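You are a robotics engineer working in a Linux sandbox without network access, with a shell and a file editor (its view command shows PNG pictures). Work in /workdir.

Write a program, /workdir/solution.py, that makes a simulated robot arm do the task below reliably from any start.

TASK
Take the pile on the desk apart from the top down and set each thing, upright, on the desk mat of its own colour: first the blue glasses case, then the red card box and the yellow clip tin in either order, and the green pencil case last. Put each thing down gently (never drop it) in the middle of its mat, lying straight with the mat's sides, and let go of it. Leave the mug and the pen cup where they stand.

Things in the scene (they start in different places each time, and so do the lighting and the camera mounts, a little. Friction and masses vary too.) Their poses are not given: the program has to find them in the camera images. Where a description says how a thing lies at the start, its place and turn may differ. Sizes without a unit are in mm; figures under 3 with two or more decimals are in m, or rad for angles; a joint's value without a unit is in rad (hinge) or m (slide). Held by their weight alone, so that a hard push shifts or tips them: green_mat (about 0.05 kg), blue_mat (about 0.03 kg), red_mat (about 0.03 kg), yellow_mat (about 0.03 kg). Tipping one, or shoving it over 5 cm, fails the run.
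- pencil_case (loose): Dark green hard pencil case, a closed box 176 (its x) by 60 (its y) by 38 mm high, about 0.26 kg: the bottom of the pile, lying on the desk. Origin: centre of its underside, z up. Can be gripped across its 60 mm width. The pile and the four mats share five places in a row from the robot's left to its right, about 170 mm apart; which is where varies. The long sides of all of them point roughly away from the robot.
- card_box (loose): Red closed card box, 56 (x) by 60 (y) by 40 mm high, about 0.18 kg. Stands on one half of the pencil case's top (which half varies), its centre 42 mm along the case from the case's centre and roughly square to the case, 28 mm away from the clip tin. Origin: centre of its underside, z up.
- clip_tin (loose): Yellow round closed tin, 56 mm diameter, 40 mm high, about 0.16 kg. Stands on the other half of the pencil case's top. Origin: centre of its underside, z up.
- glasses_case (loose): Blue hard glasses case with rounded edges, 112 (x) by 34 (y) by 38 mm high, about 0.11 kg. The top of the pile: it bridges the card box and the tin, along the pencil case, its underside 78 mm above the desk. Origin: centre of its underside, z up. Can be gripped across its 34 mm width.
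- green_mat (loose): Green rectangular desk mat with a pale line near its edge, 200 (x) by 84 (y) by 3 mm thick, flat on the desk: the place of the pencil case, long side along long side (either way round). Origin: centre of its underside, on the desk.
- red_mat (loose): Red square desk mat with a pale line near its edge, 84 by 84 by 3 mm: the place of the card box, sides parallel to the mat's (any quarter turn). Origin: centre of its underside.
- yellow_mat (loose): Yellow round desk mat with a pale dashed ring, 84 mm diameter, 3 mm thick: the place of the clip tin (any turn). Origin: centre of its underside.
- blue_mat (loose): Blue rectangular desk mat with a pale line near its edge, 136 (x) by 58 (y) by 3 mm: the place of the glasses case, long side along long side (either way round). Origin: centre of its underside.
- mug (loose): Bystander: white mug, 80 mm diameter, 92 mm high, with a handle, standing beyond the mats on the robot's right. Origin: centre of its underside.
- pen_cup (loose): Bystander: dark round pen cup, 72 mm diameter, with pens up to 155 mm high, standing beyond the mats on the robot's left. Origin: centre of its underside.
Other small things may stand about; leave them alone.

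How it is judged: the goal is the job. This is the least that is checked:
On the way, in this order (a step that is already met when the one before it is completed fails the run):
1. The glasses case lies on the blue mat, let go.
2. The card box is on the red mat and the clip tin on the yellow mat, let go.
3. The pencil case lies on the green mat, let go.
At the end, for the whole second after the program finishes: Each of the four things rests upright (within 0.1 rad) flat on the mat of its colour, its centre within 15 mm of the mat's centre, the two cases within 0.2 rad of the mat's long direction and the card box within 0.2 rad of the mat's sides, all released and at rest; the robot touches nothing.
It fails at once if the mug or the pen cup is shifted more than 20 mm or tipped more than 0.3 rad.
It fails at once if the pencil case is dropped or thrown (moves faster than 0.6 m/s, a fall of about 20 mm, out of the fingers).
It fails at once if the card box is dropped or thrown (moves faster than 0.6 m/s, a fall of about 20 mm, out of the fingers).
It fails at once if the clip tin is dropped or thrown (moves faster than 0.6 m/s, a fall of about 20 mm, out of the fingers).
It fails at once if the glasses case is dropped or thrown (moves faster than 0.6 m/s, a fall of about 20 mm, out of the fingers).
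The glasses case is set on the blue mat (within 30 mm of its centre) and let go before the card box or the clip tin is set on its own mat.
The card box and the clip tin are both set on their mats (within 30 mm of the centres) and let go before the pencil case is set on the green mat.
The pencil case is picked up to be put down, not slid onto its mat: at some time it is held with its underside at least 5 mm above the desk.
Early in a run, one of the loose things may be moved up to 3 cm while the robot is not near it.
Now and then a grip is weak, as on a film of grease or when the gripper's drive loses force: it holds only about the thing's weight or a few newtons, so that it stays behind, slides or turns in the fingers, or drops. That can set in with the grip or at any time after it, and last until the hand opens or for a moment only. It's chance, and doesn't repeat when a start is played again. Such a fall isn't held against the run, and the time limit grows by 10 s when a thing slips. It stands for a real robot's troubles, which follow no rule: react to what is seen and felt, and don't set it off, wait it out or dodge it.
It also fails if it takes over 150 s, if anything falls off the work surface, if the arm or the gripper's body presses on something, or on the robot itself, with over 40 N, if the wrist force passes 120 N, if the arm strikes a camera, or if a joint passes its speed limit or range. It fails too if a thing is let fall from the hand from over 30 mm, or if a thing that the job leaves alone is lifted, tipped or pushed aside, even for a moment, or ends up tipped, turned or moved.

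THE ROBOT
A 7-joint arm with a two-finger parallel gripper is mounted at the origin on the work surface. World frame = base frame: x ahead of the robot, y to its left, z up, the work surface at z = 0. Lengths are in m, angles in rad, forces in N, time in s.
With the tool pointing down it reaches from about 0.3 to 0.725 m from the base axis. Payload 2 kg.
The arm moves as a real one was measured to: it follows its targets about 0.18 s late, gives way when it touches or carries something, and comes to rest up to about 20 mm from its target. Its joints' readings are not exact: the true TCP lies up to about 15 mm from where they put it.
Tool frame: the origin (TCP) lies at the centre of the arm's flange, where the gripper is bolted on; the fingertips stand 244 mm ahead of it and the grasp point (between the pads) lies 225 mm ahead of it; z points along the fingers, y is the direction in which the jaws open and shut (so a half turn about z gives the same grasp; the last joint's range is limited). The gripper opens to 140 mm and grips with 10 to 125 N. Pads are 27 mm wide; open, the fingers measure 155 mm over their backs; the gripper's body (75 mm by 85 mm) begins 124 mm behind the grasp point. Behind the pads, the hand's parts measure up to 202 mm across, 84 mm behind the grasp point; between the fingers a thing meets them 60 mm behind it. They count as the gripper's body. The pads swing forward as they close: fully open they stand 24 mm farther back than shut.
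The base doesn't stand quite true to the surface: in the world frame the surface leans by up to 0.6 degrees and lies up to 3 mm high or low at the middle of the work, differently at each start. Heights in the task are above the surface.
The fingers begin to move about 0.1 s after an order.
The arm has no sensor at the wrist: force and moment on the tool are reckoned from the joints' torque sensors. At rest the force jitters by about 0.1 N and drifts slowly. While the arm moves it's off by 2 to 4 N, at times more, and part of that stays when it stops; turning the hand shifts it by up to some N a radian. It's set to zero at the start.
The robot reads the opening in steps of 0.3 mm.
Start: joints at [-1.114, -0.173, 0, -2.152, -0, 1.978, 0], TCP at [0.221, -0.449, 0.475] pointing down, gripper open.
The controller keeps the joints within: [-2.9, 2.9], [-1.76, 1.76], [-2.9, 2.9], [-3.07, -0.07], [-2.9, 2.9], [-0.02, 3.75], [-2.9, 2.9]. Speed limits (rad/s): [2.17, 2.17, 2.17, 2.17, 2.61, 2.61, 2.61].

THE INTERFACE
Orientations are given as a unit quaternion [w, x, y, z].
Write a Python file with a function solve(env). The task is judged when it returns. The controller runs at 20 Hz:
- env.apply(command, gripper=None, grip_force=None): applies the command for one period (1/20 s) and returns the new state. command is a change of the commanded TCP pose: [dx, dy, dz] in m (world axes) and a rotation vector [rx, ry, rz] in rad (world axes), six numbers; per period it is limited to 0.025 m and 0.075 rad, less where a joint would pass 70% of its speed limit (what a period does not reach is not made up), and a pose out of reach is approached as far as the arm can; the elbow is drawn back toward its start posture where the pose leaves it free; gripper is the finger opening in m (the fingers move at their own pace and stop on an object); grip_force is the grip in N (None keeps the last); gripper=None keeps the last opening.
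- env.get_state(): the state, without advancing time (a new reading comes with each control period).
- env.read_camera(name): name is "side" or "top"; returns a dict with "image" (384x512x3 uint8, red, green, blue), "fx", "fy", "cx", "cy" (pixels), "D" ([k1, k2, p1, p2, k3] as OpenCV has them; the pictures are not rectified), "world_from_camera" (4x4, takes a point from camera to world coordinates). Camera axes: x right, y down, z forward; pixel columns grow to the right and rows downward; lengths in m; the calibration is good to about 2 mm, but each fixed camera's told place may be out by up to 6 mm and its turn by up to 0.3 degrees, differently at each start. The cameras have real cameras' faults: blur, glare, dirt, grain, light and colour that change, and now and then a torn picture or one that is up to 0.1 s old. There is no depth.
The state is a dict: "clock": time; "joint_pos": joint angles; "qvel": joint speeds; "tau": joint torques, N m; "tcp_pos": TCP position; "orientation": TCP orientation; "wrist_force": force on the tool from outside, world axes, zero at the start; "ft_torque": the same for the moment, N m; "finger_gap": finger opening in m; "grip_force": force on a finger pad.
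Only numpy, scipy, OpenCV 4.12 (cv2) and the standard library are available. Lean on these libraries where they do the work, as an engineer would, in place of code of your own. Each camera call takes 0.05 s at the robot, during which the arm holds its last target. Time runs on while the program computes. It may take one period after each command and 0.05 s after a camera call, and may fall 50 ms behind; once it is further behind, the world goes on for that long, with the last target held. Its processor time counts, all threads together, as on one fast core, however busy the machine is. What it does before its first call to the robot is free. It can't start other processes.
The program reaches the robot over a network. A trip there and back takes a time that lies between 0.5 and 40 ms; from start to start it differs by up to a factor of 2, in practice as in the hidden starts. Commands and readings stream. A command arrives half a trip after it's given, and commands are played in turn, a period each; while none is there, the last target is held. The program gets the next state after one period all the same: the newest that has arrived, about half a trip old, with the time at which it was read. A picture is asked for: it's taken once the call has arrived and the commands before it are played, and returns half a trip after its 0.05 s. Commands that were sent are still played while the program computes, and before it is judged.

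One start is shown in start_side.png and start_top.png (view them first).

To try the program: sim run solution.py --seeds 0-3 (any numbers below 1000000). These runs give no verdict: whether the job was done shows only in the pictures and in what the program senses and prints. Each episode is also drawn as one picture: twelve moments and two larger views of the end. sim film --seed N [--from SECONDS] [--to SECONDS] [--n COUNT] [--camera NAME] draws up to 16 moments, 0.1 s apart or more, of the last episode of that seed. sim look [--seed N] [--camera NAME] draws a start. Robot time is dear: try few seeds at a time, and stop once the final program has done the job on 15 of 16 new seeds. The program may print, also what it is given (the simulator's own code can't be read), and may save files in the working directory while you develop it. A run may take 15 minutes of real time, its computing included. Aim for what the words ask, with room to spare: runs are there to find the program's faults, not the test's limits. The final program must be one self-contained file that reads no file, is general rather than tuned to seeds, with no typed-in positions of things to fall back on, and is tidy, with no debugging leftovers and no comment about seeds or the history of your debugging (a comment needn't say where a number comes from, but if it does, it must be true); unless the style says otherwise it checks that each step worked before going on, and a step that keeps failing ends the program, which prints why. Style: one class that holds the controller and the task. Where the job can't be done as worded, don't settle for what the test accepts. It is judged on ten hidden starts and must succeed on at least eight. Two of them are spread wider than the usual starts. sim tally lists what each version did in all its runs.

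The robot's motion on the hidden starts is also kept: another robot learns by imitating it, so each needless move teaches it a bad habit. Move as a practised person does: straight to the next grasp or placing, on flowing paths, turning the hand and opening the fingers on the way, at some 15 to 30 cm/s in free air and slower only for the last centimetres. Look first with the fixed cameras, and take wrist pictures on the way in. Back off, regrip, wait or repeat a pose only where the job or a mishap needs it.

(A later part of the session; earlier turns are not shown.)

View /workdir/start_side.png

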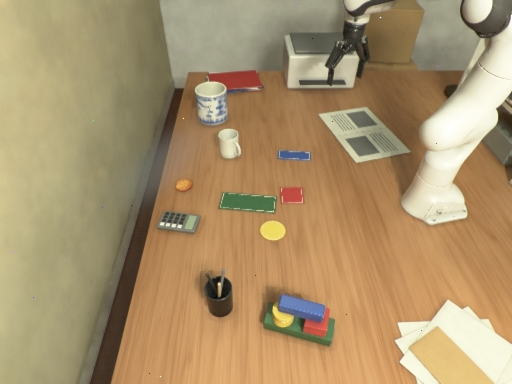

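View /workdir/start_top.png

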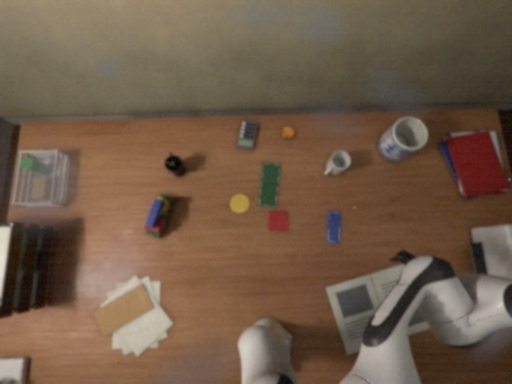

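```bash
cd /workdir; cat > solution.py <<'E'
"""Take the pile apart from the top down and set each thing on the mat of its colour.

Things are located by fitting their known shapes to colour maps of the two fixed cameras.
All places are kept in the *desk frame*: the world as the side camera reports it, with the desk
at z = 0. The errors of camera, desk and joints then add up to one smooth offset between the
hand as the joints read it and the hand in the desk frame. That offset is learnt on the way,
from sightings of the fingers, from grasps and from touch-downs.

A pose is [x, y, z, yaw]: of a thing, the centre of its underside; of the hand, its grasp point.
"""
from collections import deque
from functools import partial
from itertools import product
from types import SimpleNamespace

import cv2
import numpy as np
from scipy.ndimage import gaussian_filter1d
from scipy.optimize import least_squares
from scipy.spatial import ConvexHull
from scipy.spatial.distance import cdist
from scipy.spatial.transform import Rotation
from scipy.special import expit

# Vision
RED, YELLOW, GREEN, BLUE, DARK, PALE = range(6)
WORK_AREA = np.array([[0.22, -0.60], [0.86, 0.56]])   # corners of the part of the desk searched
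EDGE_BLUR = {"side": 0.5, "top": 0.8}                 # px
VIEW_WEIGHT = {"side": 1.0, "top": 0.6}
GOOD_MATCH = 0.6                                      # overlap of a shape with its colour
SHUTTER = 0.05                                        # s from a picture to the state after it

# Hand
GRASP_POINT = 0.225          # ahead of the flange
TIP_CLEARANCE = 0.010        # fingertips above the underside of the thing they hold
GRIP_FORCE = 30.0
MAX_OPENING = 0.14
OFFSET_SIZE = np.array([0.008, 0.008, 0.005])         # spread expected of the hand's offset
OFFSET_RANGE = 0.55                                   # distance over which it changes

# Motion
PERIOD = 0.05
ARM_LAG = 0.108              # s, each of two lags in a row, after one period of dead time
SPEED = 0.27
TOUCH_SPEED = 0.03
TURN_SPEED = 0.9
ACCELERATION = 0.7
HEADROOM = 0.026             # above what the hand passes over
SIDE_ROOM = 0.018            # beside what it passes by
OVERREACH = 0.016            # how far below the expected touch-down the hand will feel for it

# Task
ATTEMPTS = 4
WELL_PLACED = (0.009, 0.12)  # distance and turn from the middle of the mat


def ramp(x, zero, one):
    """Soft threshold: 0 at `zero`, 1 at `one`."""
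    return np.clip((x - zero) * (1 / (one - zero)), 0, 1)


def wrap(angle, period):
    """The smallest equivalent angle; a period of 0 (a round thing) makes all angles equal."""
    return (angle + period / 2) % period - period / 2 if period else 0.0


def heading(yaw):
    return np.array([np.cos(yaw), np.sin(yaw), 0.0])


def placed(points, pose):
    """Points of a body, moved to the body's pose."""
    c, s = np.cos(pose[3]), np.sin(pose[3])
    return points @ np.array([[c, s, 0], [-s, c, 0], [0, 0, 1]]) + pose[:3]


def solid(name, colour, size, symmetry, bevel=0.0):
    """A box (symmetry pi or pi/2) or an upright cylinder (symmetry 0), of a size in mm."""
    length, width, height = size = np.array(size) / 1000
    if symmetry:
        points = [(sx * length / 2, sy * (width / 2 - by), height / 2 + sz * (height / 2 - bz))
                  for sx, sy, sz in product((-1, 1), repeat=3)
                  for by, bz in ((bevel, 0), (0, bevel))]
    else:
        points = [heading(a) * width / 2 + (0, 0, z)
                  for a in np.arange(16) * np.pi / 8 for z in (0, height)]
    return SimpleNamespace(name=name, colour=colour, size=size, symmetry=symmetry,
                           points=np.unique(points, axis=0), pose=None, certainty=np.eye(3))


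def top_of(thing):
    return thing.pose[2] + thing.size[2]


def distance_beside(thing, points):
    """Level distance of points from a thing's footprint, negative inside it."""
    d = points[..., :2] - thing.pose[:2]
    if not thing.symmetry:
        return np.linalg.norm(d, axis=-1) - thing.size[0] / 2
    c, s, _ = heading(thing.pose[3])
    return (np.abs(d @ np.array([[c, -s], [s, c]])) - thing.size[:2] / 2).max(axis=-1)


def tip_length(gap):
    """How far the fingertips stand ahead of the flange; they swing back as the jaws open."""
    return 0.144 + np.sqrt(0.1 ** 2 - (gap / 2 - 0.0037) ** 2)


def finger_parts(gap):
    """The pads and links of both fingers, as corner points of convex parts in the tool frame."""
    def link(a, b):
        along = (b - a) / np.linalg.norm(b - a)
        across = 0.005 * np.array([-along[1], along[0]])
        return [end + side * across for end in (a - 0.003 * along, b + 0.003 * along)
                for side in (-1, 1)]

    tip = tip_length(gap)
    swing = np.array([gap / 2 - 0.0037, tip - 0.144]) / 0.1
    inner_pivot = np.array([0.0127, 0.073])
    inner_joint = inner_pivot + 0.1 * swing
    outer_joint = inner_joint + (0.016, -0.0065)
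    knuckle = (0.0306, 0.0665) + 0.0182 * swing + 0.026 * np.array([swing[1], -swing[0]])
    pad = [(gap / 2, tip), (gap / 2 + 0.0075, tip),
           (gap / 2, tip - 0.065), (gap / 2 + 0.012, tip - 0.065)]
    profiles = [(pad, 0.025), (link(inner_pivot, inner_joint), 0.028),
                (link(knuckle, outer_joint), 0.023), (link(inner_joint, outer_joint), 0.023)]
    return [np.array([(x, side * y, z) for y, z in profile for x in (-width / 2, width / 2)])
            for profile, width in profiles for side in (-1, 1)]


def colour_maps(image):
    """How far each pixel shows each of the colours, and how far it shows bare desk."""
    r, g, b = cv2.split(cv2.GaussianBlur(image.astype(np.float32), (5, 5), 0.7))
    level = (r + g + b) / 3 + 8
    p, q = (r - (g + b) / 2) / level, 0.866 * (g - b) / level
    saturation, hue = cv2.cartToPolar(p, q, angleInDegrees=True)

    # Light and glare vary over the picture, so colours are judged against the wood nearby.
    wood = ramp(hue, 10, 15) * ramp(hue, 49, 43) * ramp(saturation, 0.1, 0.3) ** 2 + 1e-4
    nearby = cv2.resize(cv2.merge([p * wood, q * wood, level * wood, wood]), None,
                        fx=0.25, fy=0.25, interpolation=cv2.INTER_AREA)
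    nearby = cv2.GaussianBlur(nearby, (0, 0), 6, sigmaY=2)
    wood_p, wood_q, wood_level = cv2.split(
        cv2.resize(nearby[..., :3] / nearby[..., 3:], level.shape[::-1]))
    wood_saturation = cv2.magnitude(wood_p, wood_q) + 1e-3
    along = (p * wood_p + q * wood_q) / wood_saturation ** 2
    across = (q * wood_p - p * wood_q) / wood_saturation
    light = level / wood_level

    greenish = ramp(hue + 45 * (0.9 - np.minimum(light, 1)), 60, 76)
    red = ramp(-across, 0.06, 0.2) * ramp(p, 0.2, 0.35)
    yellow = ramp(across, 0.06, 0.17) * (1 - greenish)
    green = ramp(across, 0.08, 0.18) * greenish * (hue < 200)
    blue = ramp((b - np.maximum(r, g)) / level, 0.03, 0.22)
    plain = np.maximum(1 - red - yellow - green - blue, 0)
    woody = ramp(along, 0.45, 0.75)
    dark = ramp(light, 0.62, 0.38) * (1 - green)
    pale = plain * (1 - woody) * ramp(light, 0.6, 0.85)
    return [red, yellow, green, blue, dark, pale], plain * woody * ramp(light, 0.25, 0.5)


def project(view, points):
    """Pixels at which desk-frame points appear."""
    local = points @ view.from_desk[:3, :3].T + view.from_desk[:3, 3]
    return cv2.projectPoints(local, np.zeros(3), np.zeros(3), view.matrix, view.lens)[0][:, 0]


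def back_project(view, pixels, z):
    """Points at the height z that appear at the pixels."""
    rays = cv2.undistortPoints(np.float64(pixels)[:, None], view.matrix, view.lens)[:, 0]
    rays = np.c_[rays, np.ones(len(rays))] @ view.to_desk[:3, :3].T
    eye = view.to_desk[:3, 3]
    return eye + rays * (z - eye[2]) / rays[:, 2:]


def fill(mask, corners):
    """Draw the convex outline of the corner pixels into the mask."""
    hull = cv2.convexHull(np.round(corners * 16).astype(np.int32))
    cv2.fillConvexPoly(mask, hull, 1, shift=4)


def distance_outside(corners, pixels):
    """Distance of pixels (2 x n) from the convex outline of the corners, negative inside it."""
    hull = corners[cv2.convexHull(corners.astype(np.float32), returnPoints=False)[:, 0]]
    edges = np.roll(hull, -1, axis=0) - hull
    normals = edges[:, ::-1] * (1, -1) / np.linalg.norm(edges, axis=1, keepdims=True)
    return (normals @ pixels - (normals * hull).sum(axis=1, keepdims=True)).max(axis=0)


class PileSorter:
    """The arm's controller and the task."""

    def __init__(self, env):
        self.env = env
        self.glasses_case = solid("glasses case", BLUE, (112, 34, 38), np.pi, bevel=0.004)
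        self.card_box = solid("card box", RED, (56, 60, 40), np.pi / 2)
        self.clip_tin = solid("clip tin", YELLOW, (56, 56, 40), 0)
        self.pencil_case = solid("pencil case", GREEN, (176, 60, 38), np.pi)
        self.things = [self.glasses_case, self.card_box, self.clip_tin, self.pencil_case]
        self.mats = {BLUE: solid("blue mat", BLUE, (136, 58, 3), np.pi),
                     RED: solid("red mat", RED, (84, 84, 3), np.pi / 2),
                     YELLOW: solid("yellow mat", YELLOW, (84, 84, 3), 0),
                     GREEN: solid("green mat", GREEN, (200, 84, 3), np.pi)}
        self.mug = solid("mug", PALE, (80, 80, 92), 0)
        self.pen_cup = solid("pen cup", DARK, (72, 72, 95), 0)
        self.keep_out = []               # the room that mug and pen cup take, with handle and pens
        self.solids = [*self.things, *self.mats.values(), self.mug, self.pen_cup]

        self.top_alignment = np.eye(4)   # desk frame -> the world as the top camera reports it
        self.clues = []                  # rows of [place, direction, offset along it, noise]
        self.offset_places = np.zeros((1, 3))
        self.offset_weights = np.zeros((1, 3))
        self.chores = deque()            # picture work, done one piece per control period
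        self.held = None
        self.hold = None                 # pose of the held thing relative to the hand
        self.held_width = None

        # The controller's coordinates are [x, y, z, yaw, tilt about x, tilt about y].
        self.state = env.get_state()
        self.target = self.reading(self.state)
        self.command = self.target.copy()
        self.expected = np.tile(self.target, (2, 1))
        self.sag = np.zeros(6)
        self.opening = MAX_OPENING
        self.recent = deque([self.state], maxlen=12)

    # ------------------------------------------------------------------ the task

    def run(self):
        self.survey()
        for thing in self.things:
            self.put_away(thing)
        for _ in range(ATTEMPTS):
            self.withdraw()
            astray = self.inspect(self.things)
            if not astray:
                for thing in self.things:
                    print("%s: %.0f mm and %.2f rad from the middle of its mat"
                          % (thing.name, self.miss(thing)[0] * 1000, self.miss(thing)[1]))
                return
            for thing in astray:
                self.put_away(thing)
        raise RuntimeError("the things do not stay in the middle of their mats")

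    def put_away(self, thing):
        for _ in range(ATTEMPTS):
            trouble = self.pick_up(thing) or self.set_down(thing)
            if not trouble:
                return
            print("%.1f s, %s: %s" % (self.state["clock"], thing.name, trouble))
            self.recover(thing)
        raise RuntimeError("the %s could not be put on its mat: %s" % (thing.name, trouble))

    def pick_up(self, thing):
        """Reach for the thing and grip it. Returns what went wrong, if anything."""
        turn, slide, width, room = self.choose_grasp(thing)
        height = TIP_CLEARANCE + tip_length(width) - GRASP_POINT
        round_yaw = thing.pose[3] + turn

        def goal():
            yaw = thing.pose[3] + turn if thing.symmetry else round_yaw
            return np.r_[thing.pose[:3] + slide * heading(yaw) + (0, 0, height), yaw]

        outcome = self.travel(goal, [thing], opening=width + 2 * room)
        if outcome != "arrived":
            return "the fingers met something on the way in"
        self.settle()
        self.squeeze()
        gap = self.state["finger_gap"]
        if abs(gap - width) > 0.006:
            return "the fingers closed to %.0f mm, not %.0f mm" % (gap * 1000, width * 1000)
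        if self.state["grip_force"] < GRIP_FORCE / 2:
            return "the grip is weak"
        self.take_hold(thing)
        return None

    def take_hold(self, thing):
        """Work out how the gripped thing sits in the hand while it still rests on its support."""
        view = self.look("side")
        self.sight_hand(view)
        hand = self.hand()
        sideways = heading(hand[3] + np.pi / 2)
        start = thing.pose.copy()
        start[:3] += sideways * (sideways @ (hand - start)[:3])
        start[3] += wrap(hand[3] - start[3], np.pi / 2)
        match = self.fit(thing, [view], start)
        if match.score > GOOD_MATCH and match.seen > 0.3:
            # The jaws have centred the thing, so it shows where the hand is.
            self.add_clue(sideways, match.pose[:3], 0.001 / match.seen)
            hand = self.hand()
        self.held, self.held_width = thing, self.state["finger_gap"]
        self.hold = np.array([heading(hand[3]) @ (start - hand)[:3], 0.0,
                              start[2] - hand[2], start[3] - hand[3]])
        self.chores.append(partial(self.track, self.mats[thing.colour], [view]))

    def set_down(self, thing):
        """Carry the held thing to its mat and let go. Returns what went wrong, if anything."""
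        mat = self.mats[thing.colour]
        turn = self.choose_placing(thing, mat)
        round_yaw = mat.pose[3] + turn

        def goal():
            yaw = mat.pose[3] + turn if mat.symmetry else round_yaw
            return self.hand_over(mat, yaw) - (0, 0, OVERREACH, 0)

        for _ in range(ATTEMPTS):
            outcome = self.travel(goal, [mat], touch=True)
            if outcome == "slipped":
                return "it slipped from the fingers"
            if outcome == "arrived":
                return "it did not touch down on its mat"
            early = self.hand()[2] - goal()[2] - OVERREACH
            if early > 0.035:
                return "it met something above its mat"
            if abs(early) < 0.012:
                self.add_clue(np.array([0.0, 0.0, 1.0]), goal()[:3] + (0, 0, OVERREACH), 0.0015)
            self.sight_hand(self.look("side"))
            if np.linalg.norm((self.hand() - goal())[:2]) < 0.007:
                break
        self.let_go(top_of(mat))
        return None

    def hand_over(self, mat, yaw):
        """The hand's pose, at this yaw, with the held thing in the middle of the mat."""
        return np.r_[np.r_[mat.pose[:2], top_of(mat)] - placed(self.hold[:3], [0, 0, 0, yaw]), yaw]

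    def let_go(self, z):
        thing = self.held
        thing.pose = self.held_pose(self.hand())
        thing.pose[2], thing.certainty = z, np.eye(3)
        self.held = None
        self.spread(self.held_width, self.finger_room(self.hand(), self.held_width, thing))

    def recover(self, thing):
        """After a mishap: empty the hand, take it out of the way and find the things again."""
        if self.held is not None and not self.slipped():
            under = self.held_pose(self.hand())
            under[2] = self.support_height(thing, under)
            self.feel_down(self.hand()[2] + self.hold[2] - under[2] + OVERREACH)
            self.let_go(under[2])
        elif self.held is not None:
            thing.pose = self.held_pose(self.hand())
            self.held = None
        else:
            self.spread(thing.size[1], 0.015)
        for attempt in range(ATTEMPTS):
            self.withdraw(aside=0.09 * attempt)
            views = [self.look("side"), self.look("top")]
            if self.find_again(thing, views):
                for other in self.things + list(self.mats.values()):
                    self.track(other, views)
                return
        raise RuntimeError("the %s is nowhere to be seen upright" % thing.name)

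    def inspect(self, things):
        """Look at things that have been put away; returns those that are not well placed."""
        views = [self.look("side"), self.look("top")]
        for thing in things:
            self.track(thing, views)
        return [t for t in things if np.any(np.array(self.miss(t)) > WELL_PLACED)]

    def miss(self, thing):
        off = thing.pose - self.mats[thing.colour].pose
        return np.linalg.norm(off[:2]), abs(wrap(off[3], thing.symmetry))

    # ------------------------------------------------------------------ choosing grasps and paths

    def obstacles(self, but=None):
        return [t for t in self.things if t is not but and t is not self.held] + self.keep_out

    def held_pose(self, hand):
        return np.r_[placed(self.hold[:3], hand), hand[3] + self.hold[3]]

    def hand_points(self, gap):
        """Points on the hand's outside, relative to its grasp point when it points down."""
        body = list(product((-0.04, 0.04), (-0.045, 0.0, 0.045), (0.101,)))
        return (np.vstack(finger_parts(gap) + [body]) - (0, 0, GRASP_POINT)) * (1, -1, -1)

    def clearance(self, hand, gap, but):
        points = placed(self.hand_points(gap), hand)
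        return min(np.maximum(distance_beside(o, points), points[:, 2] - top_of(o)).min()
                   for o in self.obstacles(but) if top_of(o) > hand[2] - 0.02)

    def finger_room(self, hand, width, thing):
        """How far to open each finger beyond the thing: less where neighbours stand close."""
        generous = 0.022 if len(self.clues) < 8 else 0.016
        return np.clip(self.clearance(hand, width, thing) / 2, 0.009, generous)

    def turn_cost(self, yaw, start):
        """Turning takes time, and the last joint's range is limited."""
        return abs(yaw - start) + 10 * max(abs(yaw) - 1.9, 0)

    def choose_grasp(self, thing):
        """The grasp that keeps clear of the neighbours with the least turning of the hand."""
        mat = self.mats[thing.colour]
        step = thing.symmetry or np.pi / 8
        nearest = step * round((self.hand()[3] - thing.pose[3]) / step)
        turns = nearest + step * (np.arange(-1, 2) if thing.symmetry else np.arange(-4, 5))
        slides = np.array([0, -0.12, 0.12, -0.24, 0.24]) * thing.size[0]
        options = []
        for turn, slide in product(turns, slides if thing.symmetry == np.pi else [0.0]):
            yaw = thing.pose[3] + turn
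            width = thing.size[1 - round(turn / (np.pi / 2)) % 2]
            hand = np.r_[thing.pose[:3] + slide * heading(yaw) + (0, 0, 0.027), yaw]
            squeeze = max(0.032 - self.clearance(hand, width, thing), 0)
            if thing.symmetry == np.pi:
                mat_yaw = yaw + wrap(mat.pose[3] - yaw, np.pi)
                there = np.r_[mat.pose[:3] + slide * heading(mat_yaw) + (0, 0, 0.03), mat_yaw]
                squeeze += max(0.025 - self.clearance(there, width, thing), 0)
            cost = self.turn_cost(yaw, self.hand()[3]) + 100 * squeeze + 20 * abs(slide)
            options.append((cost, turn, slide, width, hand))
        _, turn, slide, width, hand = min(options, key=lambda option: option[0])
        return turn, slide, width, self.finger_room(hand, width, thing)

    def choose_placing(self, thing, mat):
        """The hand's turn relative to the mat, by the same measure."""
        yaw = self.hand()[3]
        step = mat.symmetry or np.pi / 8
        nearest = yaw + wrap(mat.pose[3] - yaw, mat.symmetry)
        yaws = nearest + step * (np.arange(-1, 2) if mat.symmetry else np.arange(-4, 5))

        def cost(option):
            room = self.clearance(self.hand_over(mat, option), self.held_width, thing)
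            return self.turn_cost(option, yaw) + 100 * max(0.025 - room, 0)

        return min(yaws, key=cost) - mat.pose[3]

    def plan_path(self, start, end, gaps):
        """A rounded arch from start to end, no higher than what it passes over calls for."""
        share = np.linspace(0, 1, 41)
        line = start + np.outer(share, end - start)
        line[:, 3] = start[3] + (end - start)[3] * (1 - np.cos(np.pi * share)) / 2
        points = [self.hand_points(gap) for gap in gaps]
        if self.held is not None:
            underside = np.array(list(product(np.linspace(-0.5, 0.5, 7), (-0.5, 0, 0.5), [0])))
            points.append(placed(underside * self.held.size, self.hold))
        points = np.vstack(points)
        swept = np.array([placed(points, pose) for pose in line])
        headroom = HEADROOM * np.interp(np.linalg.norm((end - start)[:2]), (0.01, 0.06), (0.5, 1))
        height = np.full(len(line), headroom - points[:, 2].min())
        for obstacle in self.obstacles():
            near = distance_beside(obstacle, swept) < SIDE_ROOM
            needed = np.where(near, top_of(obstacle) + headroom - points[:, 2], 0).max(axis=1)
            height = np.maximum(height, needed)
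        height[[0, -1]] = np.maximum(height[[0, -1]], (start[2], end[2]))
        hull = ConvexHull(np.r_[np.c_[share, height], [[0, -1], [1, -1]]]).vertices
        peaks = np.sort(hull[hull < len(line)])
        line[:, 2] = np.interp(share, share[peaks], height[peaks])

        corners = np.vstack([start, line, end])
        steps = np.linalg.norm(np.diff(corners, axis=0) * (1, 1, 1, SPEED / TURN_SPEED), axis=1)
        along = np.r_[0, np.cumsum(steps + 1e-9)]
        even = np.linspace(0, along[-1], int(along[-1] / 0.002) + 3)
        path = np.array([np.interp(even, along, column) for column in corners.T]).T
        rounding, pad = 7 * headroom / HEADROOM, 30
        path = np.pad(path, ((pad, pad), (0, 0)), mode="reflect", reflect_type="odd")
        return gaussian_filter1d(path, rounding, axis=0)[pad:-pad]

    def time_path(self, path, touch):
        """Times at which to pass the path's points, and the distance left to go from each."""
        moves = np.diff(path, axis=0) * (1, 1, 1, SPEED / TURN_SPEED)
        steps = np.linalg.norm(moves, axis=1) + 1e-9
        left = np.r_[np.cumsum(steps[::-1])[::-1], 0]
        bend = np.linalg.norm(np.diff(moves / steps[:, None], axis=0), axis=1) / steps[1:]
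        speed = np.r_[0, np.minimum(SPEED, np.sqrt(1.5 * ACCELERATION / (bend + 1e-6))), 0]
        if touch:
            speed = np.minimum(speed, TOUCH_SPEED + 4 * np.maximum(left - OVERREACH - 0.007, 0))
        else:
            speed = np.minimum(speed, 0.05 + 2.5 * left)
        gain = 2 * ACCELERATION * left
        squared = np.minimum.accumulate(speed ** 2 + gain) - gain
        squared = np.minimum.accumulate((squared - gain)[::-1])[::-1] + gain
        speed = np.sqrt(np.maximum(squared, 1e-6))
        return np.r_[0, np.cumsum(2 * steps / (speed[1:] + speed[:-1]))], left

    # ------------------------------------------------------------------ moving

    def travel(self, goal, watched=(), opening=None, touch=False):
        """Move to goal(), which may change as the `watched` things are looked at on the way.

        Returns "arrived", "touched" or "slipped". With `touch` the move ends at a creep.
        """
        self.chores.extend([])
        start, end = self.to_desk(self.target[:4]), goal()
        gaps = {self.opening if self.held is None else self.held_width, opening} - {None}
        path = self.plan_path(start, end, gaps)
        times, left = self.time_path(path, touch)
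        path[:, :3] -= self.offset(path[:, :3])
        path += np.outer(left / left[0], self.target[:4] - path[0])
        tail = OVERREACH if touch else 0
        looks = [d + tail for d in (0.40, 0.17, 0.07, 0.03) if d + tail < left[0] - 0.04]
        shift, now, owed = np.zeros(4), 0.0, 0.0

        while now < times[-1]:
            looking = bool(watched and looks and np.interp(now, times, left) < looks[0]
                           and not self.chores)
            # A picture holds up the commands; the steps around it are longer, to keep the flow.
            now += PERIOD + owed + 0.035 * looking
            owed = 0.035 * looking
            to_go = np.interp(now, times, left)
            if left[0] - to_go > min(0.05, left[0] / 2):
                change = self.to_arm(goal()) - path[-1] - shift
                if to_go < 0.06 + tail and np.linalg.norm(change[:2]) > 0.012:
                    return self.travel(goal, watched, opening, touch)
                shift += np.clip(0.3 * change, -0.004, 0.004) * (1, 1, 1, 1)
                if opening is not None:
                    self.opening = opening
            self.target[:4] = shift + [np.interp(now, times, column) for column in path.T]
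            self.step(feeling=touch and to_go < tail + 0.012)
            if self.slipped():
                self.halt()
                return "slipped"
            if self.touched(touch and to_go < tail + 0.03):
                self.halt()
                return "touched"
            if looking:
                looks.pop(0)
                view = self.look("side")
                self.chores.extend(partial(self.track, thing, [view]) for thing in watched)
                self.chores.append(partial(self.sight_hand, view))
        return "arrived"

    def feel_down(self, depth):
        """Lower the hand until it touches, by `depth` at most."""
        floor = self.target[2] - depth
        while self.target[2] > floor and not self.touched(True) and not self.slipped():
            above = self.target[2] - floor - OVERREACH - 0.007
            self.target[2] -= PERIOD * np.clip(TOUCH_SPEED + 4 * above, TOUCH_SPEED, 0.15)
            self.step(feeling=True)
        self.halt()

    def withdraw(self, aside=0.0):
        """Lift the empty hand clear of everything, and swing it `aside` to free the view."""
        end = self.to_desk(self.target[:4])
        near = [top_of(o) for o in self.obstacles() if distance_beside(o, end) < 0.08]
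        end[2] = max(end[2], max(near, default=0) + 0.075)
        end[0] += aside if end[0] < 0.42 else -aside
        end[1] -= aside
        self.travel(lambda: end)
        self.settle()

    def settle(self):
        """Let the arm catch up with its target."""
        for _ in range(12):
            error = self.reading(self.state) - self.target
            if np.linalg.norm(error[:2]) < 0.003 and abs(error[2]) < 0.005:
                return
            self.step()

    def halt(self):
        """Stop where the hand is, without pressing on what it has met."""
        self.target[2] = self.reading(self.state)[2]
        self.step(frozen=True)

    def squeeze(self):
        """Close the fingers until they stand still."""
        self.opening = 0.0
        for count in range(30):
            self.step(frozen=count > 2)
            closing = self.recent[-2]["finger_gap"] - self.state["finger_gap"]
            if closing < 0.0005 and (count > 12 or self.state["grip_force"] > 0.7 * GRIP_FORCE):
                return

    def spread(self, width, room):
        """Open the fingers by `room` on each side and wait until they are clear of the thing."""
        self.opening = min(width + 2 * room, MAX_OPENING)
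        for _ in range(30):
            self.step(frozen=True)
            if self.state["finger_gap"] > width + room / 2:
                return
        raise RuntimeError("the fingers do not open")

    def slipped(self):
        return self.held is not None and self.state["finger_gap"] < self.held_width - 0.008

    def touched(self, expected):
        """Whether something has begun to push the hand up; slight forces count if `expected`."""
        force = np.array([state["wrist_force"][2] for state in self.recent])
        push = force[-2:].min() - np.median(force[:7])
        sinking = (self.recent[-2]["tcp_pos"] - self.state["tcp_pos"])[2] / PERIOD
        descending = self.target[2] < self.reading(self.state)[2]
        return descending and (push > 7 or expected and push > 2 and sinking < TOUCH_SPEED / 3)

    def step(self, feeling=False, frozen=False):
        """One control period toward the target, making up for the arm's friction and sag.

        The sag is the difference between the arm and a model of how it follows its commands.
        It is not updated along z when `feeling` for a contact, and not at all when `frozen`.
        """
        if self.chores:
            self.chores.popleft()()
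        command = self.target - self.sag
        old_place, old_turn = self.flange_pose(self.command)
        new_place, new_turn = self.flange_pose(command)
        move, turn = new_place - old_place, (new_turn * old_turn.inv()).as_rotvec()
        excess = max(np.linalg.norm(move) / 0.024, np.linalg.norm(turn) / 0.072, 1)
        played, self.command = self.command, self.command + (command - self.command) / excess
        self.state = self.env.apply(np.r_[move, turn] / excess, gripper=self.opening,
                                    grip_force=GRIP_FORCE)
        elapsed = self.state["clock"] - self.recent[-1]["clock"]
        self.recent.append(self.state)

        slices = max(round(elapsed / PERIOD), 1)
        blend = 1 - np.exp(-elapsed / slices / ARM_LAG)
        for _ in range(slices):
            self.expected[0] += blend * (played - self.expected[0])
            self.expected[1] += blend * (self.expected[0] - self.expected[1])
        if not frozen:
            gain = np.array([0.3, 0.3, 0 if feeling else 0.3, 0.2, 0.08, 0.08])
            self.sag += gain * (self.reading(self.state) - self.expected[1] - self.sag)
            limit = np.array([0.03, 0.03, 0.03, 0.08, 0.04, 0.04])
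            self.sag = np.clip(self.sag, -limit, limit)

    @staticmethod
    def flange_pose(coordinates):
        turn = (Rotation.from_rotvec([*coordinates[4:], 0])
                * Rotation.from_euler("xz", [np.pi, coordinates[3]]))
        return coordinates[:3] - turn.apply([0, 0, GRASP_POINT]), turn

    @staticmethod
    def tool_axes(state):
        return Rotation.from_quat(state["orientation"], scalar_first=True).as_matrix()

    def reading(self, state):
        """The controller's coordinates of the hand, as the joints tell them."""
        axes = self.tool_axes(state)
        return np.r_[state["tcp_pos"] + GRASP_POINT * axes[:, 2],
                     np.arctan2(axes[1, 0], axes[0, 0]), axes[1, 2], -axes[0, 2]]

    # ------------------------------------------------------------------ where the hand really is

    def hand(self):
        return self.to_desk(self.reading(self.state)[:4])

    def to_desk(self, pose):
        return pose + np.r_[self.offset(pose[None, :3])[0], 0]

    def to_arm(self, pose):
        return pose - np.r_[self.offset(pose[None, :3])[0], 0]

    @staticmethod
    def kinship(a, b):
        return np.exp(-0.5 * cdist(a, b, "sqeuclidean") / OFFSET_RANGE ** 2)

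    def offset(self, places):
        """From the hand as the joints tell it to the hand in the desk frame, at these places."""
        return self.kinship(places, self.offset_places) @ self.offset_weights

    def add_clue(self, direction, true_place, noise, told_place=None):
        """Learn that along `direction` the hand is at `true_place` (Gaussian-process regression)."""
        if told_place is None:
            told_place = self.reading(self.state)[:3]
        self.clues.append([*told_place, *direction, direction @ (true_place - told_place), noise])
        places, directions, values, noises = np.split(np.array(self.clues), [3, 6, 7], axis=1)
        scaled = directions * OFFSET_SIZE
        covariance = self.kinship(places, places) * (scaled @ scaled.T)
        variances = noises[:, 0] ** 2
        for _ in range(3):
            # Clues that the others contradict lose their weight.
            inverse = np.linalg.inv(covariance + np.diag(variances))
            weights = inverse @ values[:, 0]
            misfit = weights / np.diag(inverse)
            allowed = 1 / np.diag(inverse) - variances + noises[:, 0] ** 2
            variances = noises[:, 0] ** 2 + np.maximum(misfit ** 2 - 4 * allowed, 0)
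        self.offset_places = places
        self.offset_weights = weights[:, None] * scaled * OFFSET_SIZE

    def sight_hand(self, view):
        """Match the dark outline of the fingers in a side picture and learn from its place."""
        reach, zoom = 8, 4
        told = view.flange + GRASP_POINT * view.axes[:, 2]
        offset = self.offset(told[None])[0]
        flange = view.flange + offset
        parts = [project(view, flange + part @ view.axes.T) for part in finger_parts(view.gap)]
        low = np.floor(np.min(parts, axis=(0, 1))).astype(int) - 5
        high = np.ceil(np.max(parts, axis=(0, 1))).astype(int) + 5
        low[1] = project(view, (flange + 0.135 * view.axes[:, 2])[None])[0, 1]
        if np.any(low < reach) or np.any(high + reach > view.image.shape[1::-1]):
            return
        outline = np.zeros((high - low)[::-1] * zoom, np.float32)
        for part in parts:
            fill(outline, (part - low + 0.5) * zoom - 0.5)
        outline = cv2.resize(outline, None, fx=1 / zoom, fy=1 / zoom, interpolation=cv2.INTER_AREA)
        edges = cv2.GaussianBlur(outline, (0, 0), 0.6) - cv2.GaussianBlur(outline, (0, 0), 1.6)
        edges -= np.abs(edges) * edges.sum() / np.abs(edges).sum()
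        window = view.image[low[1] - reach:high[1] + reach, low[0] - reach:high[0] + reach]
        darkness = -np.log(window.max(axis=2).astype(np.float32) + 10)
        scores = cv2.matchTemplate(darkness, edges, cv2.TM_CCORR) / np.abs(edges).sum()
        _, best, _, peak = cv2.minMaxLoc(cv2.resize(scores, None, fx=10, fy=10,
                                                    interpolation=cv2.INTER_CUBIC))
        moved = (np.array(peak) + 0.5) / 10 - 0.5 - reach
        if best < 0.07 or np.abs(moved).max() > reach - 1:
            return
        pixels = project(view, told + offset + np.r_[np.zeros((1, 3)), 0.001 * np.eye(3)])
        for slope, shift, blur in zip((pixels[1:] - pixels[0]).T / 0.001, moved, (0.35, 0.5)):
            scale = np.linalg.norm(slope)
            direction = slope / scale
            # A picture may be older than it seems, which matters when the hand moves.
            noise = np.hypot(blur / scale, 0.04 * direction @ view.velocity)
            self.add_clue(direction, told + offset + direction * shift / scale, noise, told)

    # ------------------------------------------------------------------ seeing things

    def look(self, camera):
        """Take a picture, together with the arm's pose at that moment."""
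        before = self.state
        shot = self.env.read_camera(camera)
        after = self.state = self.env.get_state()
        span = max(after["clock"] - before["clock"], SHUTTER)
        back = SHUTTER / span
        from_desk = np.linalg.inv(shot["world_from_camera"])
        view = SimpleNamespace(
            camera=camera, image=shot["image"], lens=np.array(shot["D"], float), colours=None,
            matrix=np.array([[shot["fx"], 0, shot["cx"]], [0, shot["fy"], shot["cy"]], [0, 0, 1]]),
            told_from_desk=from_desk, joints=after["joint_pos"], gap=after["finger_gap"],
            flange=back * before["tcp_pos"] + (1 - back) * after["tcp_pos"],
            axes=back * self.tool_axes(before) + (1 - back) * self.tool_axes(after),
            velocity=(after["tcp_pos"] - before["tcp_pos"]) / span)
        self.align(view)
        return view

    def align(self, view):
        view.from_desk = view.told_from_desk
        if view.camera == "top":
            view.from_desk = view.told_from_desk @ self.top_alignment
        view.to_desk = np.linalg.inv(view.from_desk)

    def develop(self, view):
        """Work out the colour maps of the work area, and what the robot hides of it."""
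        if view.colours is not None:
            return
        corners = project(view, np.array(list(product(*WORK_AREA.T, (0.0, 0.16)))))
        view.corner = np.maximum(corners.min(axis=0), 0).astype(int)
        end = corners.max(axis=0).astype(int)
        view.colours, desk = colour_maps(view.image[view.corner[1]:end[1], view.corner[0]:end[0]])
        view.readable = np.minimum(desk + sum(view.colours[:DARK]), 1)

        flange = view.flange + self.offset(view.flange[None])[0]
        outward, up = heading(view.joints[0]), np.array([0, 0, 1.0])
        sin, cos = np.sin(view.joints[1]), np.cos(view.joints[1])
        elbow = (0.316 * sin + 0.0825 * cos) * outward + (0.333 + 0.316 * cos - 0.0825 * sin) * up
        wrist = flange + 0.107 * up
        cube = np.array(list(product((-1, 1), repeat=3)))
        parts = [flange + part @ view.axes.T for part in finger_parts(view.gap)]
        parts.append(flange + (cube * (0.038, 0.042, 0.05) + (0, 0, 0.05)) @ view.axes.T)
        parts += [np.r_[a + 0.06 * cube, b + 0.06 * cube]
                  for a, b in ((flange + 0.06 * up, wrist), (wrist, elbow))]
        robot = np.zeros(desk.shape, np.uint8)
        for part in parts:
            fill(robot, project(view, part) - view.corner)
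        view.robot = cv2.dilate(robot, np.ones((3, 3)))
        view.held = self.held

    def hidden(self, view, thing, pose):
        """Pixels that say nothing about the thing: what is in front of it or of its own colour."""
        eye = view.to_desk[:2, 3]
        mask = view.robot.copy()
        for other in self.solids:
            if other is thing or other.pose is None:
                continue
            at = other.pose
            if other is self.held:
                at = self.held_pose(self.to_desk(np.r_[
                    view.flange + GRASP_POINT * view.axes[:, 2],
                    np.arctan2(view.axes[1, 0], view.axes[0, 0])]))
            above = at[2] > pose[2] + thing.size[2] - 0.005
            below = at[2] + other.size[2] < pose[2] + 0.005
            nearer = np.linalg.norm(at[:2] - eye) < np.linalg.norm(pose[:2] - eye)
            if other.colour == thing.colour or (not below and (above or nearer)):
                fill(mask, project(view, placed(other.points, at)) - view.corner)
        return cv2.dilate(mask, np.ones((3, 3))) > 0

    def fit(self, thing, views, start):
        """Shift and turn the thing's shape from `start` until it covers its colour in the views.

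        Gives the pose, the overlap there (`score`) and at the start, the share of the outline
        that could be `seen`, and the `certainty` (inverse covariance, in mm and 0.01 rad).
        """
        unit = np.array([[0.001, 0, 0, 0], [0, 0.001, 0, 0], [0, 0, 0, 0.01]])
        patches = []
        for view in views:
            self.develop(view)
            corners = project(view, placed(thing.points, start)) - view.corner
            low = np.maximum(corners.min(axis=0) - 11, 0).astype(int)
            high = np.minimum(corners.max(axis=0) + 12, view.robot.shape[::-1]).astype(int)
            if np.any(high - low < 12):
                continue
            rows, columns = np.mgrid[low[1]:high[1], low[0]:high[0]].reshape(2, -1)
            colour = view.colours[thing.colour][rows, columns]
            readable = np.maximum(view.readable[rows, columns], colour)
            free = ~self.hidden(view, thing, start)[rows, columns]
            patches.append((view, np.array([columns, rows]) + view.corner[:, None] * 1.0,
                            colour * free, readable * free))

        def distances(x):
            points = placed(thing.points, start + x[:3] @ unit)
            return [distance_outside(project(view, points), pixels) - growth
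                    for (view, pixels, _, _), growth in zip(patches, x[3:])]

        def residuals(x):
            misfits = [VIEW_WEIGHT[view.camera]
                       * (colour - readable * expit(-distance / EDGE_BLUR[view.camera]))
                       for (view, _, colour, readable), distance in zip(patches, distances(x))]
            return np.concatenate([0.03 * x[:3], 2.5 * x[3:], *misfits])

        def judge(x):
            common = either = seen = rim = 1e-6
            for (_, _, colour, readable), distance in zip(patches, distances(x)):
                inside, edge = distance < 0, np.abs(distance) < 2.5
                common += colour[inside].sum()
                either += readable[inside].sum() + colour[edge & ~inside].sum()
                seen += readable[edge].sum()
                rim += edge.sum()
            return common / (either + 10), seen / (rim + 1)

        zero = np.zeros(3 + len(patches))
        result = least_squares(residuals, zero, x_scale=[3, 3, 5] + [1] * len(patches),
                               method="trf", ftol=2e-3, max_nfev=12)
        score, seen = judge(result.x)
        return SimpleNamespace(pose=start + result.x[:3] @ unit, score=score, seen=seen,
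                               start_score=judge(zero)[0], step=result.x[:3], unit=unit,
                               certainty=result.jac[:, :3].T @ result.jac[:, :3])

    def track(self, thing, views):
        """Bring a resting thing's pose up to date with new pictures."""
        if thing is self.held:
            return
        match = self.fit(thing, views, thing.pose)
        if match.score < GOOD_MATCH or match.seen < 0.15:
            return
        if np.linalg.norm(match.step[:2]) > 5 and match.score > match.start_score + 0.08:
            thing.pose, thing.certainty = match.pose, match.certainty
            return
        total = thing.certainty + match.certainty
        thing.pose = thing.pose + np.linalg.solve(total, match.certainty @ match.step) @ match.unit
        thing.certainty = 0.7 * total

    def candidates(self, thing, views, z):
        """Poses at the height z that could account for unexplained patches of the thing's colour."""
        for view in views:
            self.develop(view)
            mask = view.colours[thing.colour] > 0.5
            mask &= ~self.hidden(view, thing, np.array([*view.to_desk[:2, 3], 1.0, 0]))
            count, labels, stats, _ = cv2.connectedComponentsWithStats(mask.astype(np.uint8))
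            for label in 1 + np.argsort(-stats[1:, cv2.CC_STAT_AREA])[:5]:
                pixels = np.argwhere(labels == label)[:, ::-1] + view.corner
                if len(pixels) < 25:
                    break
                points = back_project(view, pixels, z + thing.size[2] / 2)[:, :2]
                centre, (length, width), angle = cv2.minAreaRect(np.float32(points * 1000))
                centre = np.array(centre) / 1000
                yaw = np.radians(angle + (90 if width > length else 0))
                if np.all(centre > WORK_AREA[0]) and np.all(centre < WORK_AREA[1]):
                    yield np.array([*centre, z, wrap(yaw, thing.symmetry)])

    def adopt_best(self, thing, matches, least=GOOD_MATCH):
        best = max(matches, key=lambda m: m.score * min(m.seen + 0.6, 1), default=None)
        if best is None or best.score < least:
            return False
        thing.pose, thing.certainty = best.pose, best.certainty
        return True

    def find(self, thing, views, z, least=GOOD_MATCH):
        starts = self.candidates(thing, views, z)
        return self.adopt_best(thing, [self.fit(thing, views, start) for start in starts], least)

    def support_height(self, thing, pose):
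        """The height at which the thing would rest if it were set down at this place."""
        reach = max(thing.size[0] / 2 - 0.02, 0)
        spine = placed(np.outer([-reach, 0, reach], (1, 0, 0)), pose)
        lower = self.things[self.things.index(thing) + 1:] + list(self.mats.values())
        return max([top_of(o) for o in lower if distance_beside(o, spine).min() < 0], default=0.0)

    def find_again(self, thing, views):
        """Find a thing that has left the hand, on the desk or on what is left of the pile."""
        last = thing.pose.copy()
        last[2] = self.support_height(thing, last)
        matches = []
        for start in [last] + [s for z in {last[2], 0.0} for s in self.candidates(thing, views, z)]:
            match = self.fit(thing, views, start)
            match.pose[2] = self.support_height(thing, match.pose)
            matches.append(self.fit(thing, views, match.pose))
        return self.adopt_best(thing, [m for m in matches if m.seen > 0.25], least=0.7)

    def survey(self):
        """Find everything before the first move."""
        for _ in range(ATTEMPTS):
            for thing in self.solids:
                thing.pose = None
            views = [self.look("side"), self.look("top")]
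            missing = self.find_all(views)
            if missing is None:
                self.sight_hand(views[0])
                return
        raise RuntimeError("the %s cannot be found" % missing.name)

    def find_all(self, views):
        """Returns the first thing that is not found, if any."""
        glasses, box, tin, case = self.things
        if not self.find(glasses, views, case.size[2] + box.size[2], least=0.5):
            return glasses
        ends = [placed(np.array([x, 0, -box.size[2]]), glasses.pose) for x in (-0.042, 0.042)]
        ends = [np.r_[end, glasses.pose[3]] for end in ends]
        pairs = [(self.fit(box, views, a), self.fit(tin, views, b)) for a, b in (ends, ends[::-1])]
        for thing, match in zip((box, tin), max(pairs, key=lambda p: p[0].score + p[1].score)):
            if not self.adopt_best(thing, [match], least=0.3):
                return thing
        if not self.adopt_best(case, [self.fit(case, views, glasses.pose * (1, 1, 0, 1))], 0.3):
            return case
        for thing in [*self.mats.values(), self.mug, self.pen_cup]:
            if not self.find(thing, views, 0.0, least=0.45):
                return thing

        self.align_top_camera(views)
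        for thing in self.solids:
            self.adopt_best(thing, [self.fit(thing, views, thing.pose)], least=0)
        self.keep_out = [solid("mug", PALE, (130, 130, 92), 0),
                         solid("pen cup", DARK, (96, 96, 158), 0)]
        self.keep_out[0].pose, self.keep_out[1].pose = self.mug.pose, self.pen_cup.pose
        return None

    def align_top_camera(self, views):
        """Make the top camera agree with the side camera on the things that both see well."""
        rows, gaps = [np.diag([0.1, 0.08, 0.08])], [np.zeros((3, 2))]
        for thing in [self.glasses_case, *self.mats.values()]:
            side, top = (self.fit(thing, [view], thing.pose) for view in views)
            weight = np.prod([ramp(m.score, 0.6, 0.8) * ramp(m.seen, 0.3, 0.7) for m in (side, top)])
            rows.append(weight * np.array([[1, side.pose[0] - 0.5, side.pose[1]]]))
            gaps.append(weight * (top.pose - side.pose)[None, :2])
        shift, per_x, per_y = np.linalg.lstsq(np.vstack(rows), np.vstack(gaps), rcond=None)[0]
        correction = np.eye(4)
        correction[:2] += np.c_[per_x, per_y, np.zeros(2), shift - 0.5 * per_x]
        self.top_alignment = self.top_alignment @ correction
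        self.align(views[1])


def solve(env):
    try:
        PileSorter(env).run()
    except RuntimeError as error:
        print("Stopped:", error)
E
cat > dev/off.py <<'E'
import sys,pickle,glob,time,numpy as np,cv2
sys.path.insert(0,'.');import solution as S
cv2.setNumThreads(1)
np.set_printoptions(precision=1,suppress=True,linewidth=200)
class Env:
    def __init__(s,d,k=0):s.d=d;s.k=k
    def get_state(s):return s.d['state']
    def read_camera(s,n):return s.d[n][s.k]
def draw(c,v,Z=3):
    im=cv2.resize(v.image,None,fx=Z,fy=Z,interpolation=cv2.INTER_CUBIC)
    for t in c.solids:
        if t.pose is not None:
            cv2.polylines(im,[cv2.convexHull(np.round(((S.project(v,S.placed(t.points,t.pose))+.5)*Z-.5)*16).astype(np.int32))],True,(0,255,255),1,cv2.LINE_AA,4)
    return im
if __name__=='__main__':
  T=[]
  for f in sorted(glob.glob('data/s[0-9]*.pkl')):
    d=pickle.load(open(f,'rb'));c=S.PileSorter(Env(d));t0=time.time()
    try:c.survey()
    except RuntimeError as e:print(f,e);continue
    dt=time.time()-t0
    c2=S.PileSorter(Env(d,1));c2.survey()
    v=[c.look('side'),c.look('top')];o=[]
    for t in c.solids:
        a,b=[c.fit(t,[w],t.pose) for w in v]
        o.append('%2.0f,%2.0f(%2.0f/%2.0f)'%(*((a.pose-b.pose)[:2]*1e3),a.score*100,b.score*100))
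    print(f[6:9],'%.2fs'%dt,' '.join(o),'rep %.1f %.2f'%(max(np.abs(a.pose-b.pose)[:2].max() for a,b in zip(c.solids[:8],c2.solids))*1e3,max(abs(S.wrap((a.pose-b.pose)[3],a.symmetry)) for a,b in zip(c.solids[:8],c2.solids))))
    if '-g' in sys.argv:
        print('    ',' '.join('%.0f,%.0f,%.2f'%(t.pose[0]*1e3,t.pose[1]*1e3,t.pose[3]) for t in c.solids), 'clr',np.array([c.clearance(np.r_[t.pose[:2],t.pose[2]+.028,t.pose[3]],w,t) for t,w in zip([c.glasses_case,*c.mats.values()],(.034,.034,.06,.056,.06))])*1e3)
    T.append(np.hstack([draw(c,v[0])[330:1110,480:1140],draw(c,v[1])[330:1110,420:1110]]))
  for k in range(0,len(T)-5,6):
    cv2.imwrite('pics/o%d.png'%(k//6),np.vstack([np.hstack(T[i:i+2]) for i in range(k,k+6,2)])[...,::-1])
E
OMP_NUM_THREADS=1 python3 dev/off.py -g
```

```text
000 3.60s  0, 1(96/94) -0,-0(88/68)  3, 0(82/58)  1, 1(89/68) -1,-1(97/97) -0,-0(79/80) -0,-0(76/81) -4, 0(95/68) -6,-5(87/88) -4, 1(65/63) rep 0.1 0.00
     482,-192,-0.06 528,-190,-0.01 442,-181,-0.20 483,-190,-0.06 521,38,-0.22 439,243,-0.12 436,-430,0.06 648,149,0.11 726,-346,-0.10 704,385,0.04 clr [167.8 132.4 194.5 144.9 129.3]
001 2.55s -1,-2(96/91)  5, 3(88/50) -1, 4(74/53) -1, 1(78/60)  0, 1(94/97)  0,-1(75/78)  0, 0(88/83)  0, 1(95/94)  3,-9(81/85)  3, 2(60/70) rep 0.2 0.00
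     627,-66,0.34 669,-51,0.38 589,-67,0.30 631,-66,0.30 561,-425,0.03 411,221,-0.01 452,-264,0.01 630,249,-0.03 749,-340,-0.21 644,369,0.12 clr [170.1  89.  170.5 113.3  12.1]
002 2.75s -1, 0(96/92)  1, 2(90/68)  0, 3(89/25) -4,-1(93/49) -0, 0(98/96) -0, 1(81/82)  2,-1(83/72)  0,-1(93/89) -5, 0(96/89)  1, 4(74/68) rep 0.3 0.01
     479,276,-0.52 441,299,-0.48 513,260,-0.61 475,279,-0.53 643,116,-0.16 453,-294,0.04 499,100,0.06 430,-75,-0.19 670,-356,-0.11 728,335,0.07 clr [147.9 107.1 111.6  56.9 232.3]
003 2.97s -0,-1(96/92) -3, 1(91/62) -7, 8(88/40)  0,-2(90/46) -0,-0(92/97)  0, 1(79/80)  0, 1(94/80) -0,-1(92/94) -2,-4(90/86)  2, 6(68/71) rep 0.2 0.01
     471,210,-0.04 430,208,-0.02 517,215,-0.13 474,209,-0.00 431,-434,-0.01 619,-248,0.19 424,368,-0.02 615,-62,-0.17 691,-364,-0.10 666,391,0.01 clr [157.9 155.9  12.   70.5 170.1]
data/s004.pkl the pencil case cannot be found
005 2.70s  0, 1(94/92) -0,-1(89/75) -3, 3(86/60)  2, 4(89/80) -1,-0(98/97) -0,-1(78/79)  0, 0(87/78) -1, 0(97/98) -3,-3(94/84)  4,-5(68/21) rep 0.4 0.01
     551,-366,0.25 594,-351,0.37 519,-373,0.32 555,-365,0.28 524,68,-0.12 512,-51,0.18 537,153,-0.02 489,327,-0.20 733,-292,0.15 733,318,-0.42 clr [115.4 219.  200.9 148.3 153.3]
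006 3.02s -1,-1(93/93) -0, 2(87/64) -12,-2(69/50) -5, 4(85/30)  3, 1(96/97)  1, 0(85/82)  2, 1(79/76) -0,-1(94/89)  0,-3(85/90)  0, 2(61/77) rep 0.6 0.01
     487,-279,0.51 449,-299,0.46 522,-248,0.53 486,-280,0.51 480,-149,0.15 485,150,0.13 594,35,0.01 608,375,-0.09 701,-359,-0.10 809,458,-0.25 clr [121.9  32.1 281.1 139.7 114.3]
007 2.58s -2, 1(95/90) -4, 0(87/57)  2, 5(87/13) -1, 1(92/42) -1,-0(96/97)  0, 0(79/79) -0, 0(93/83)  1,-1(96/90) -3,-1(91/87)  3,-0(71/73) rep 0.4 0.01
     594,-100,-0.38 557,-85,-0.38 636,-107,-0.38 597,-96,-0.39 440,-184,-0.10 500,-426,0.05 395,390,0.01 523,85,0.14 718,-317,0.08 718,351,0.08 clr [138.   56.8 125.6 233.8  51.6]
008 3.05s -0,-0(95/92)  1,-1(90/75)  9,-8(81/56)  1, 5(90/53) -0, 0(97/97) -0,-1(79/81)  0, 1(92/75)  0, 0(95/92) -0,-2(90/88)  1, 7(74/78) rep 0.3 0.01
     513,-259,0.55 550,-231,0.58 478,-273,0.44 514,-256,0.61 416,-104,-0.10 494,234,-0.06 521,354,-0.02 438,114,-0.06 695,-377,-0.11 665,380,0.31 clr [104.9  89.9 117.   57.2 242.1]
009 2.82s -1, 0(96/90)  4, 0(91/47)  4, 4(88/40) -1,-2(92/67)  1, 0(98/97)  0, 1(80/77)  1,-0(76/83)  0,-0(95/91) -4,-8(85/84)  1, 3(77/64) rep 0.2 0.00
     514,70,0.37 553,86,0.45 476,61,0.45 512,69,0.40 527,212,-0.18 577,-213,0.11 370,-438,-0.00 566,368,0.20 722,-363,-0.11 713,300,-0.02 clr [201.   50.   83.5 248.4  55.5]
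010 2.26s -4,-2(96/93) -3,-3(88/61) -5,12(80/51) -1,-8(92/34)  1,-0(97/97)  0, 1(77/79)  2, 1(92/82)  0,-0(93/89) -1,-1(87/87)  6,-1( 0/75) rep 0.6 0.02
     596,304,0.20 556,296,0.22 638,316,0.07 597,303,0.23 541,87,-0.07 534,-253,0.19 556,429,-0.00 602,-137,0.16 696,-375,-0.13 732,396,0.05 clr [ 72.  105.7  77.4  40.6 124.1]
Traceback (most recent call last):
  File "/workdir/dev/off.py", line 22, in <module>
    c2=S.PileSorter(Env(d,1));c2.survey()
                              ~~~~~~~~~^^
  File "/workdir/solution.py", line 895, in survey
    raise RuntimeError("the %s cannot be found" % missing.name)
RuntimeError: the pen cup cannot be found
```

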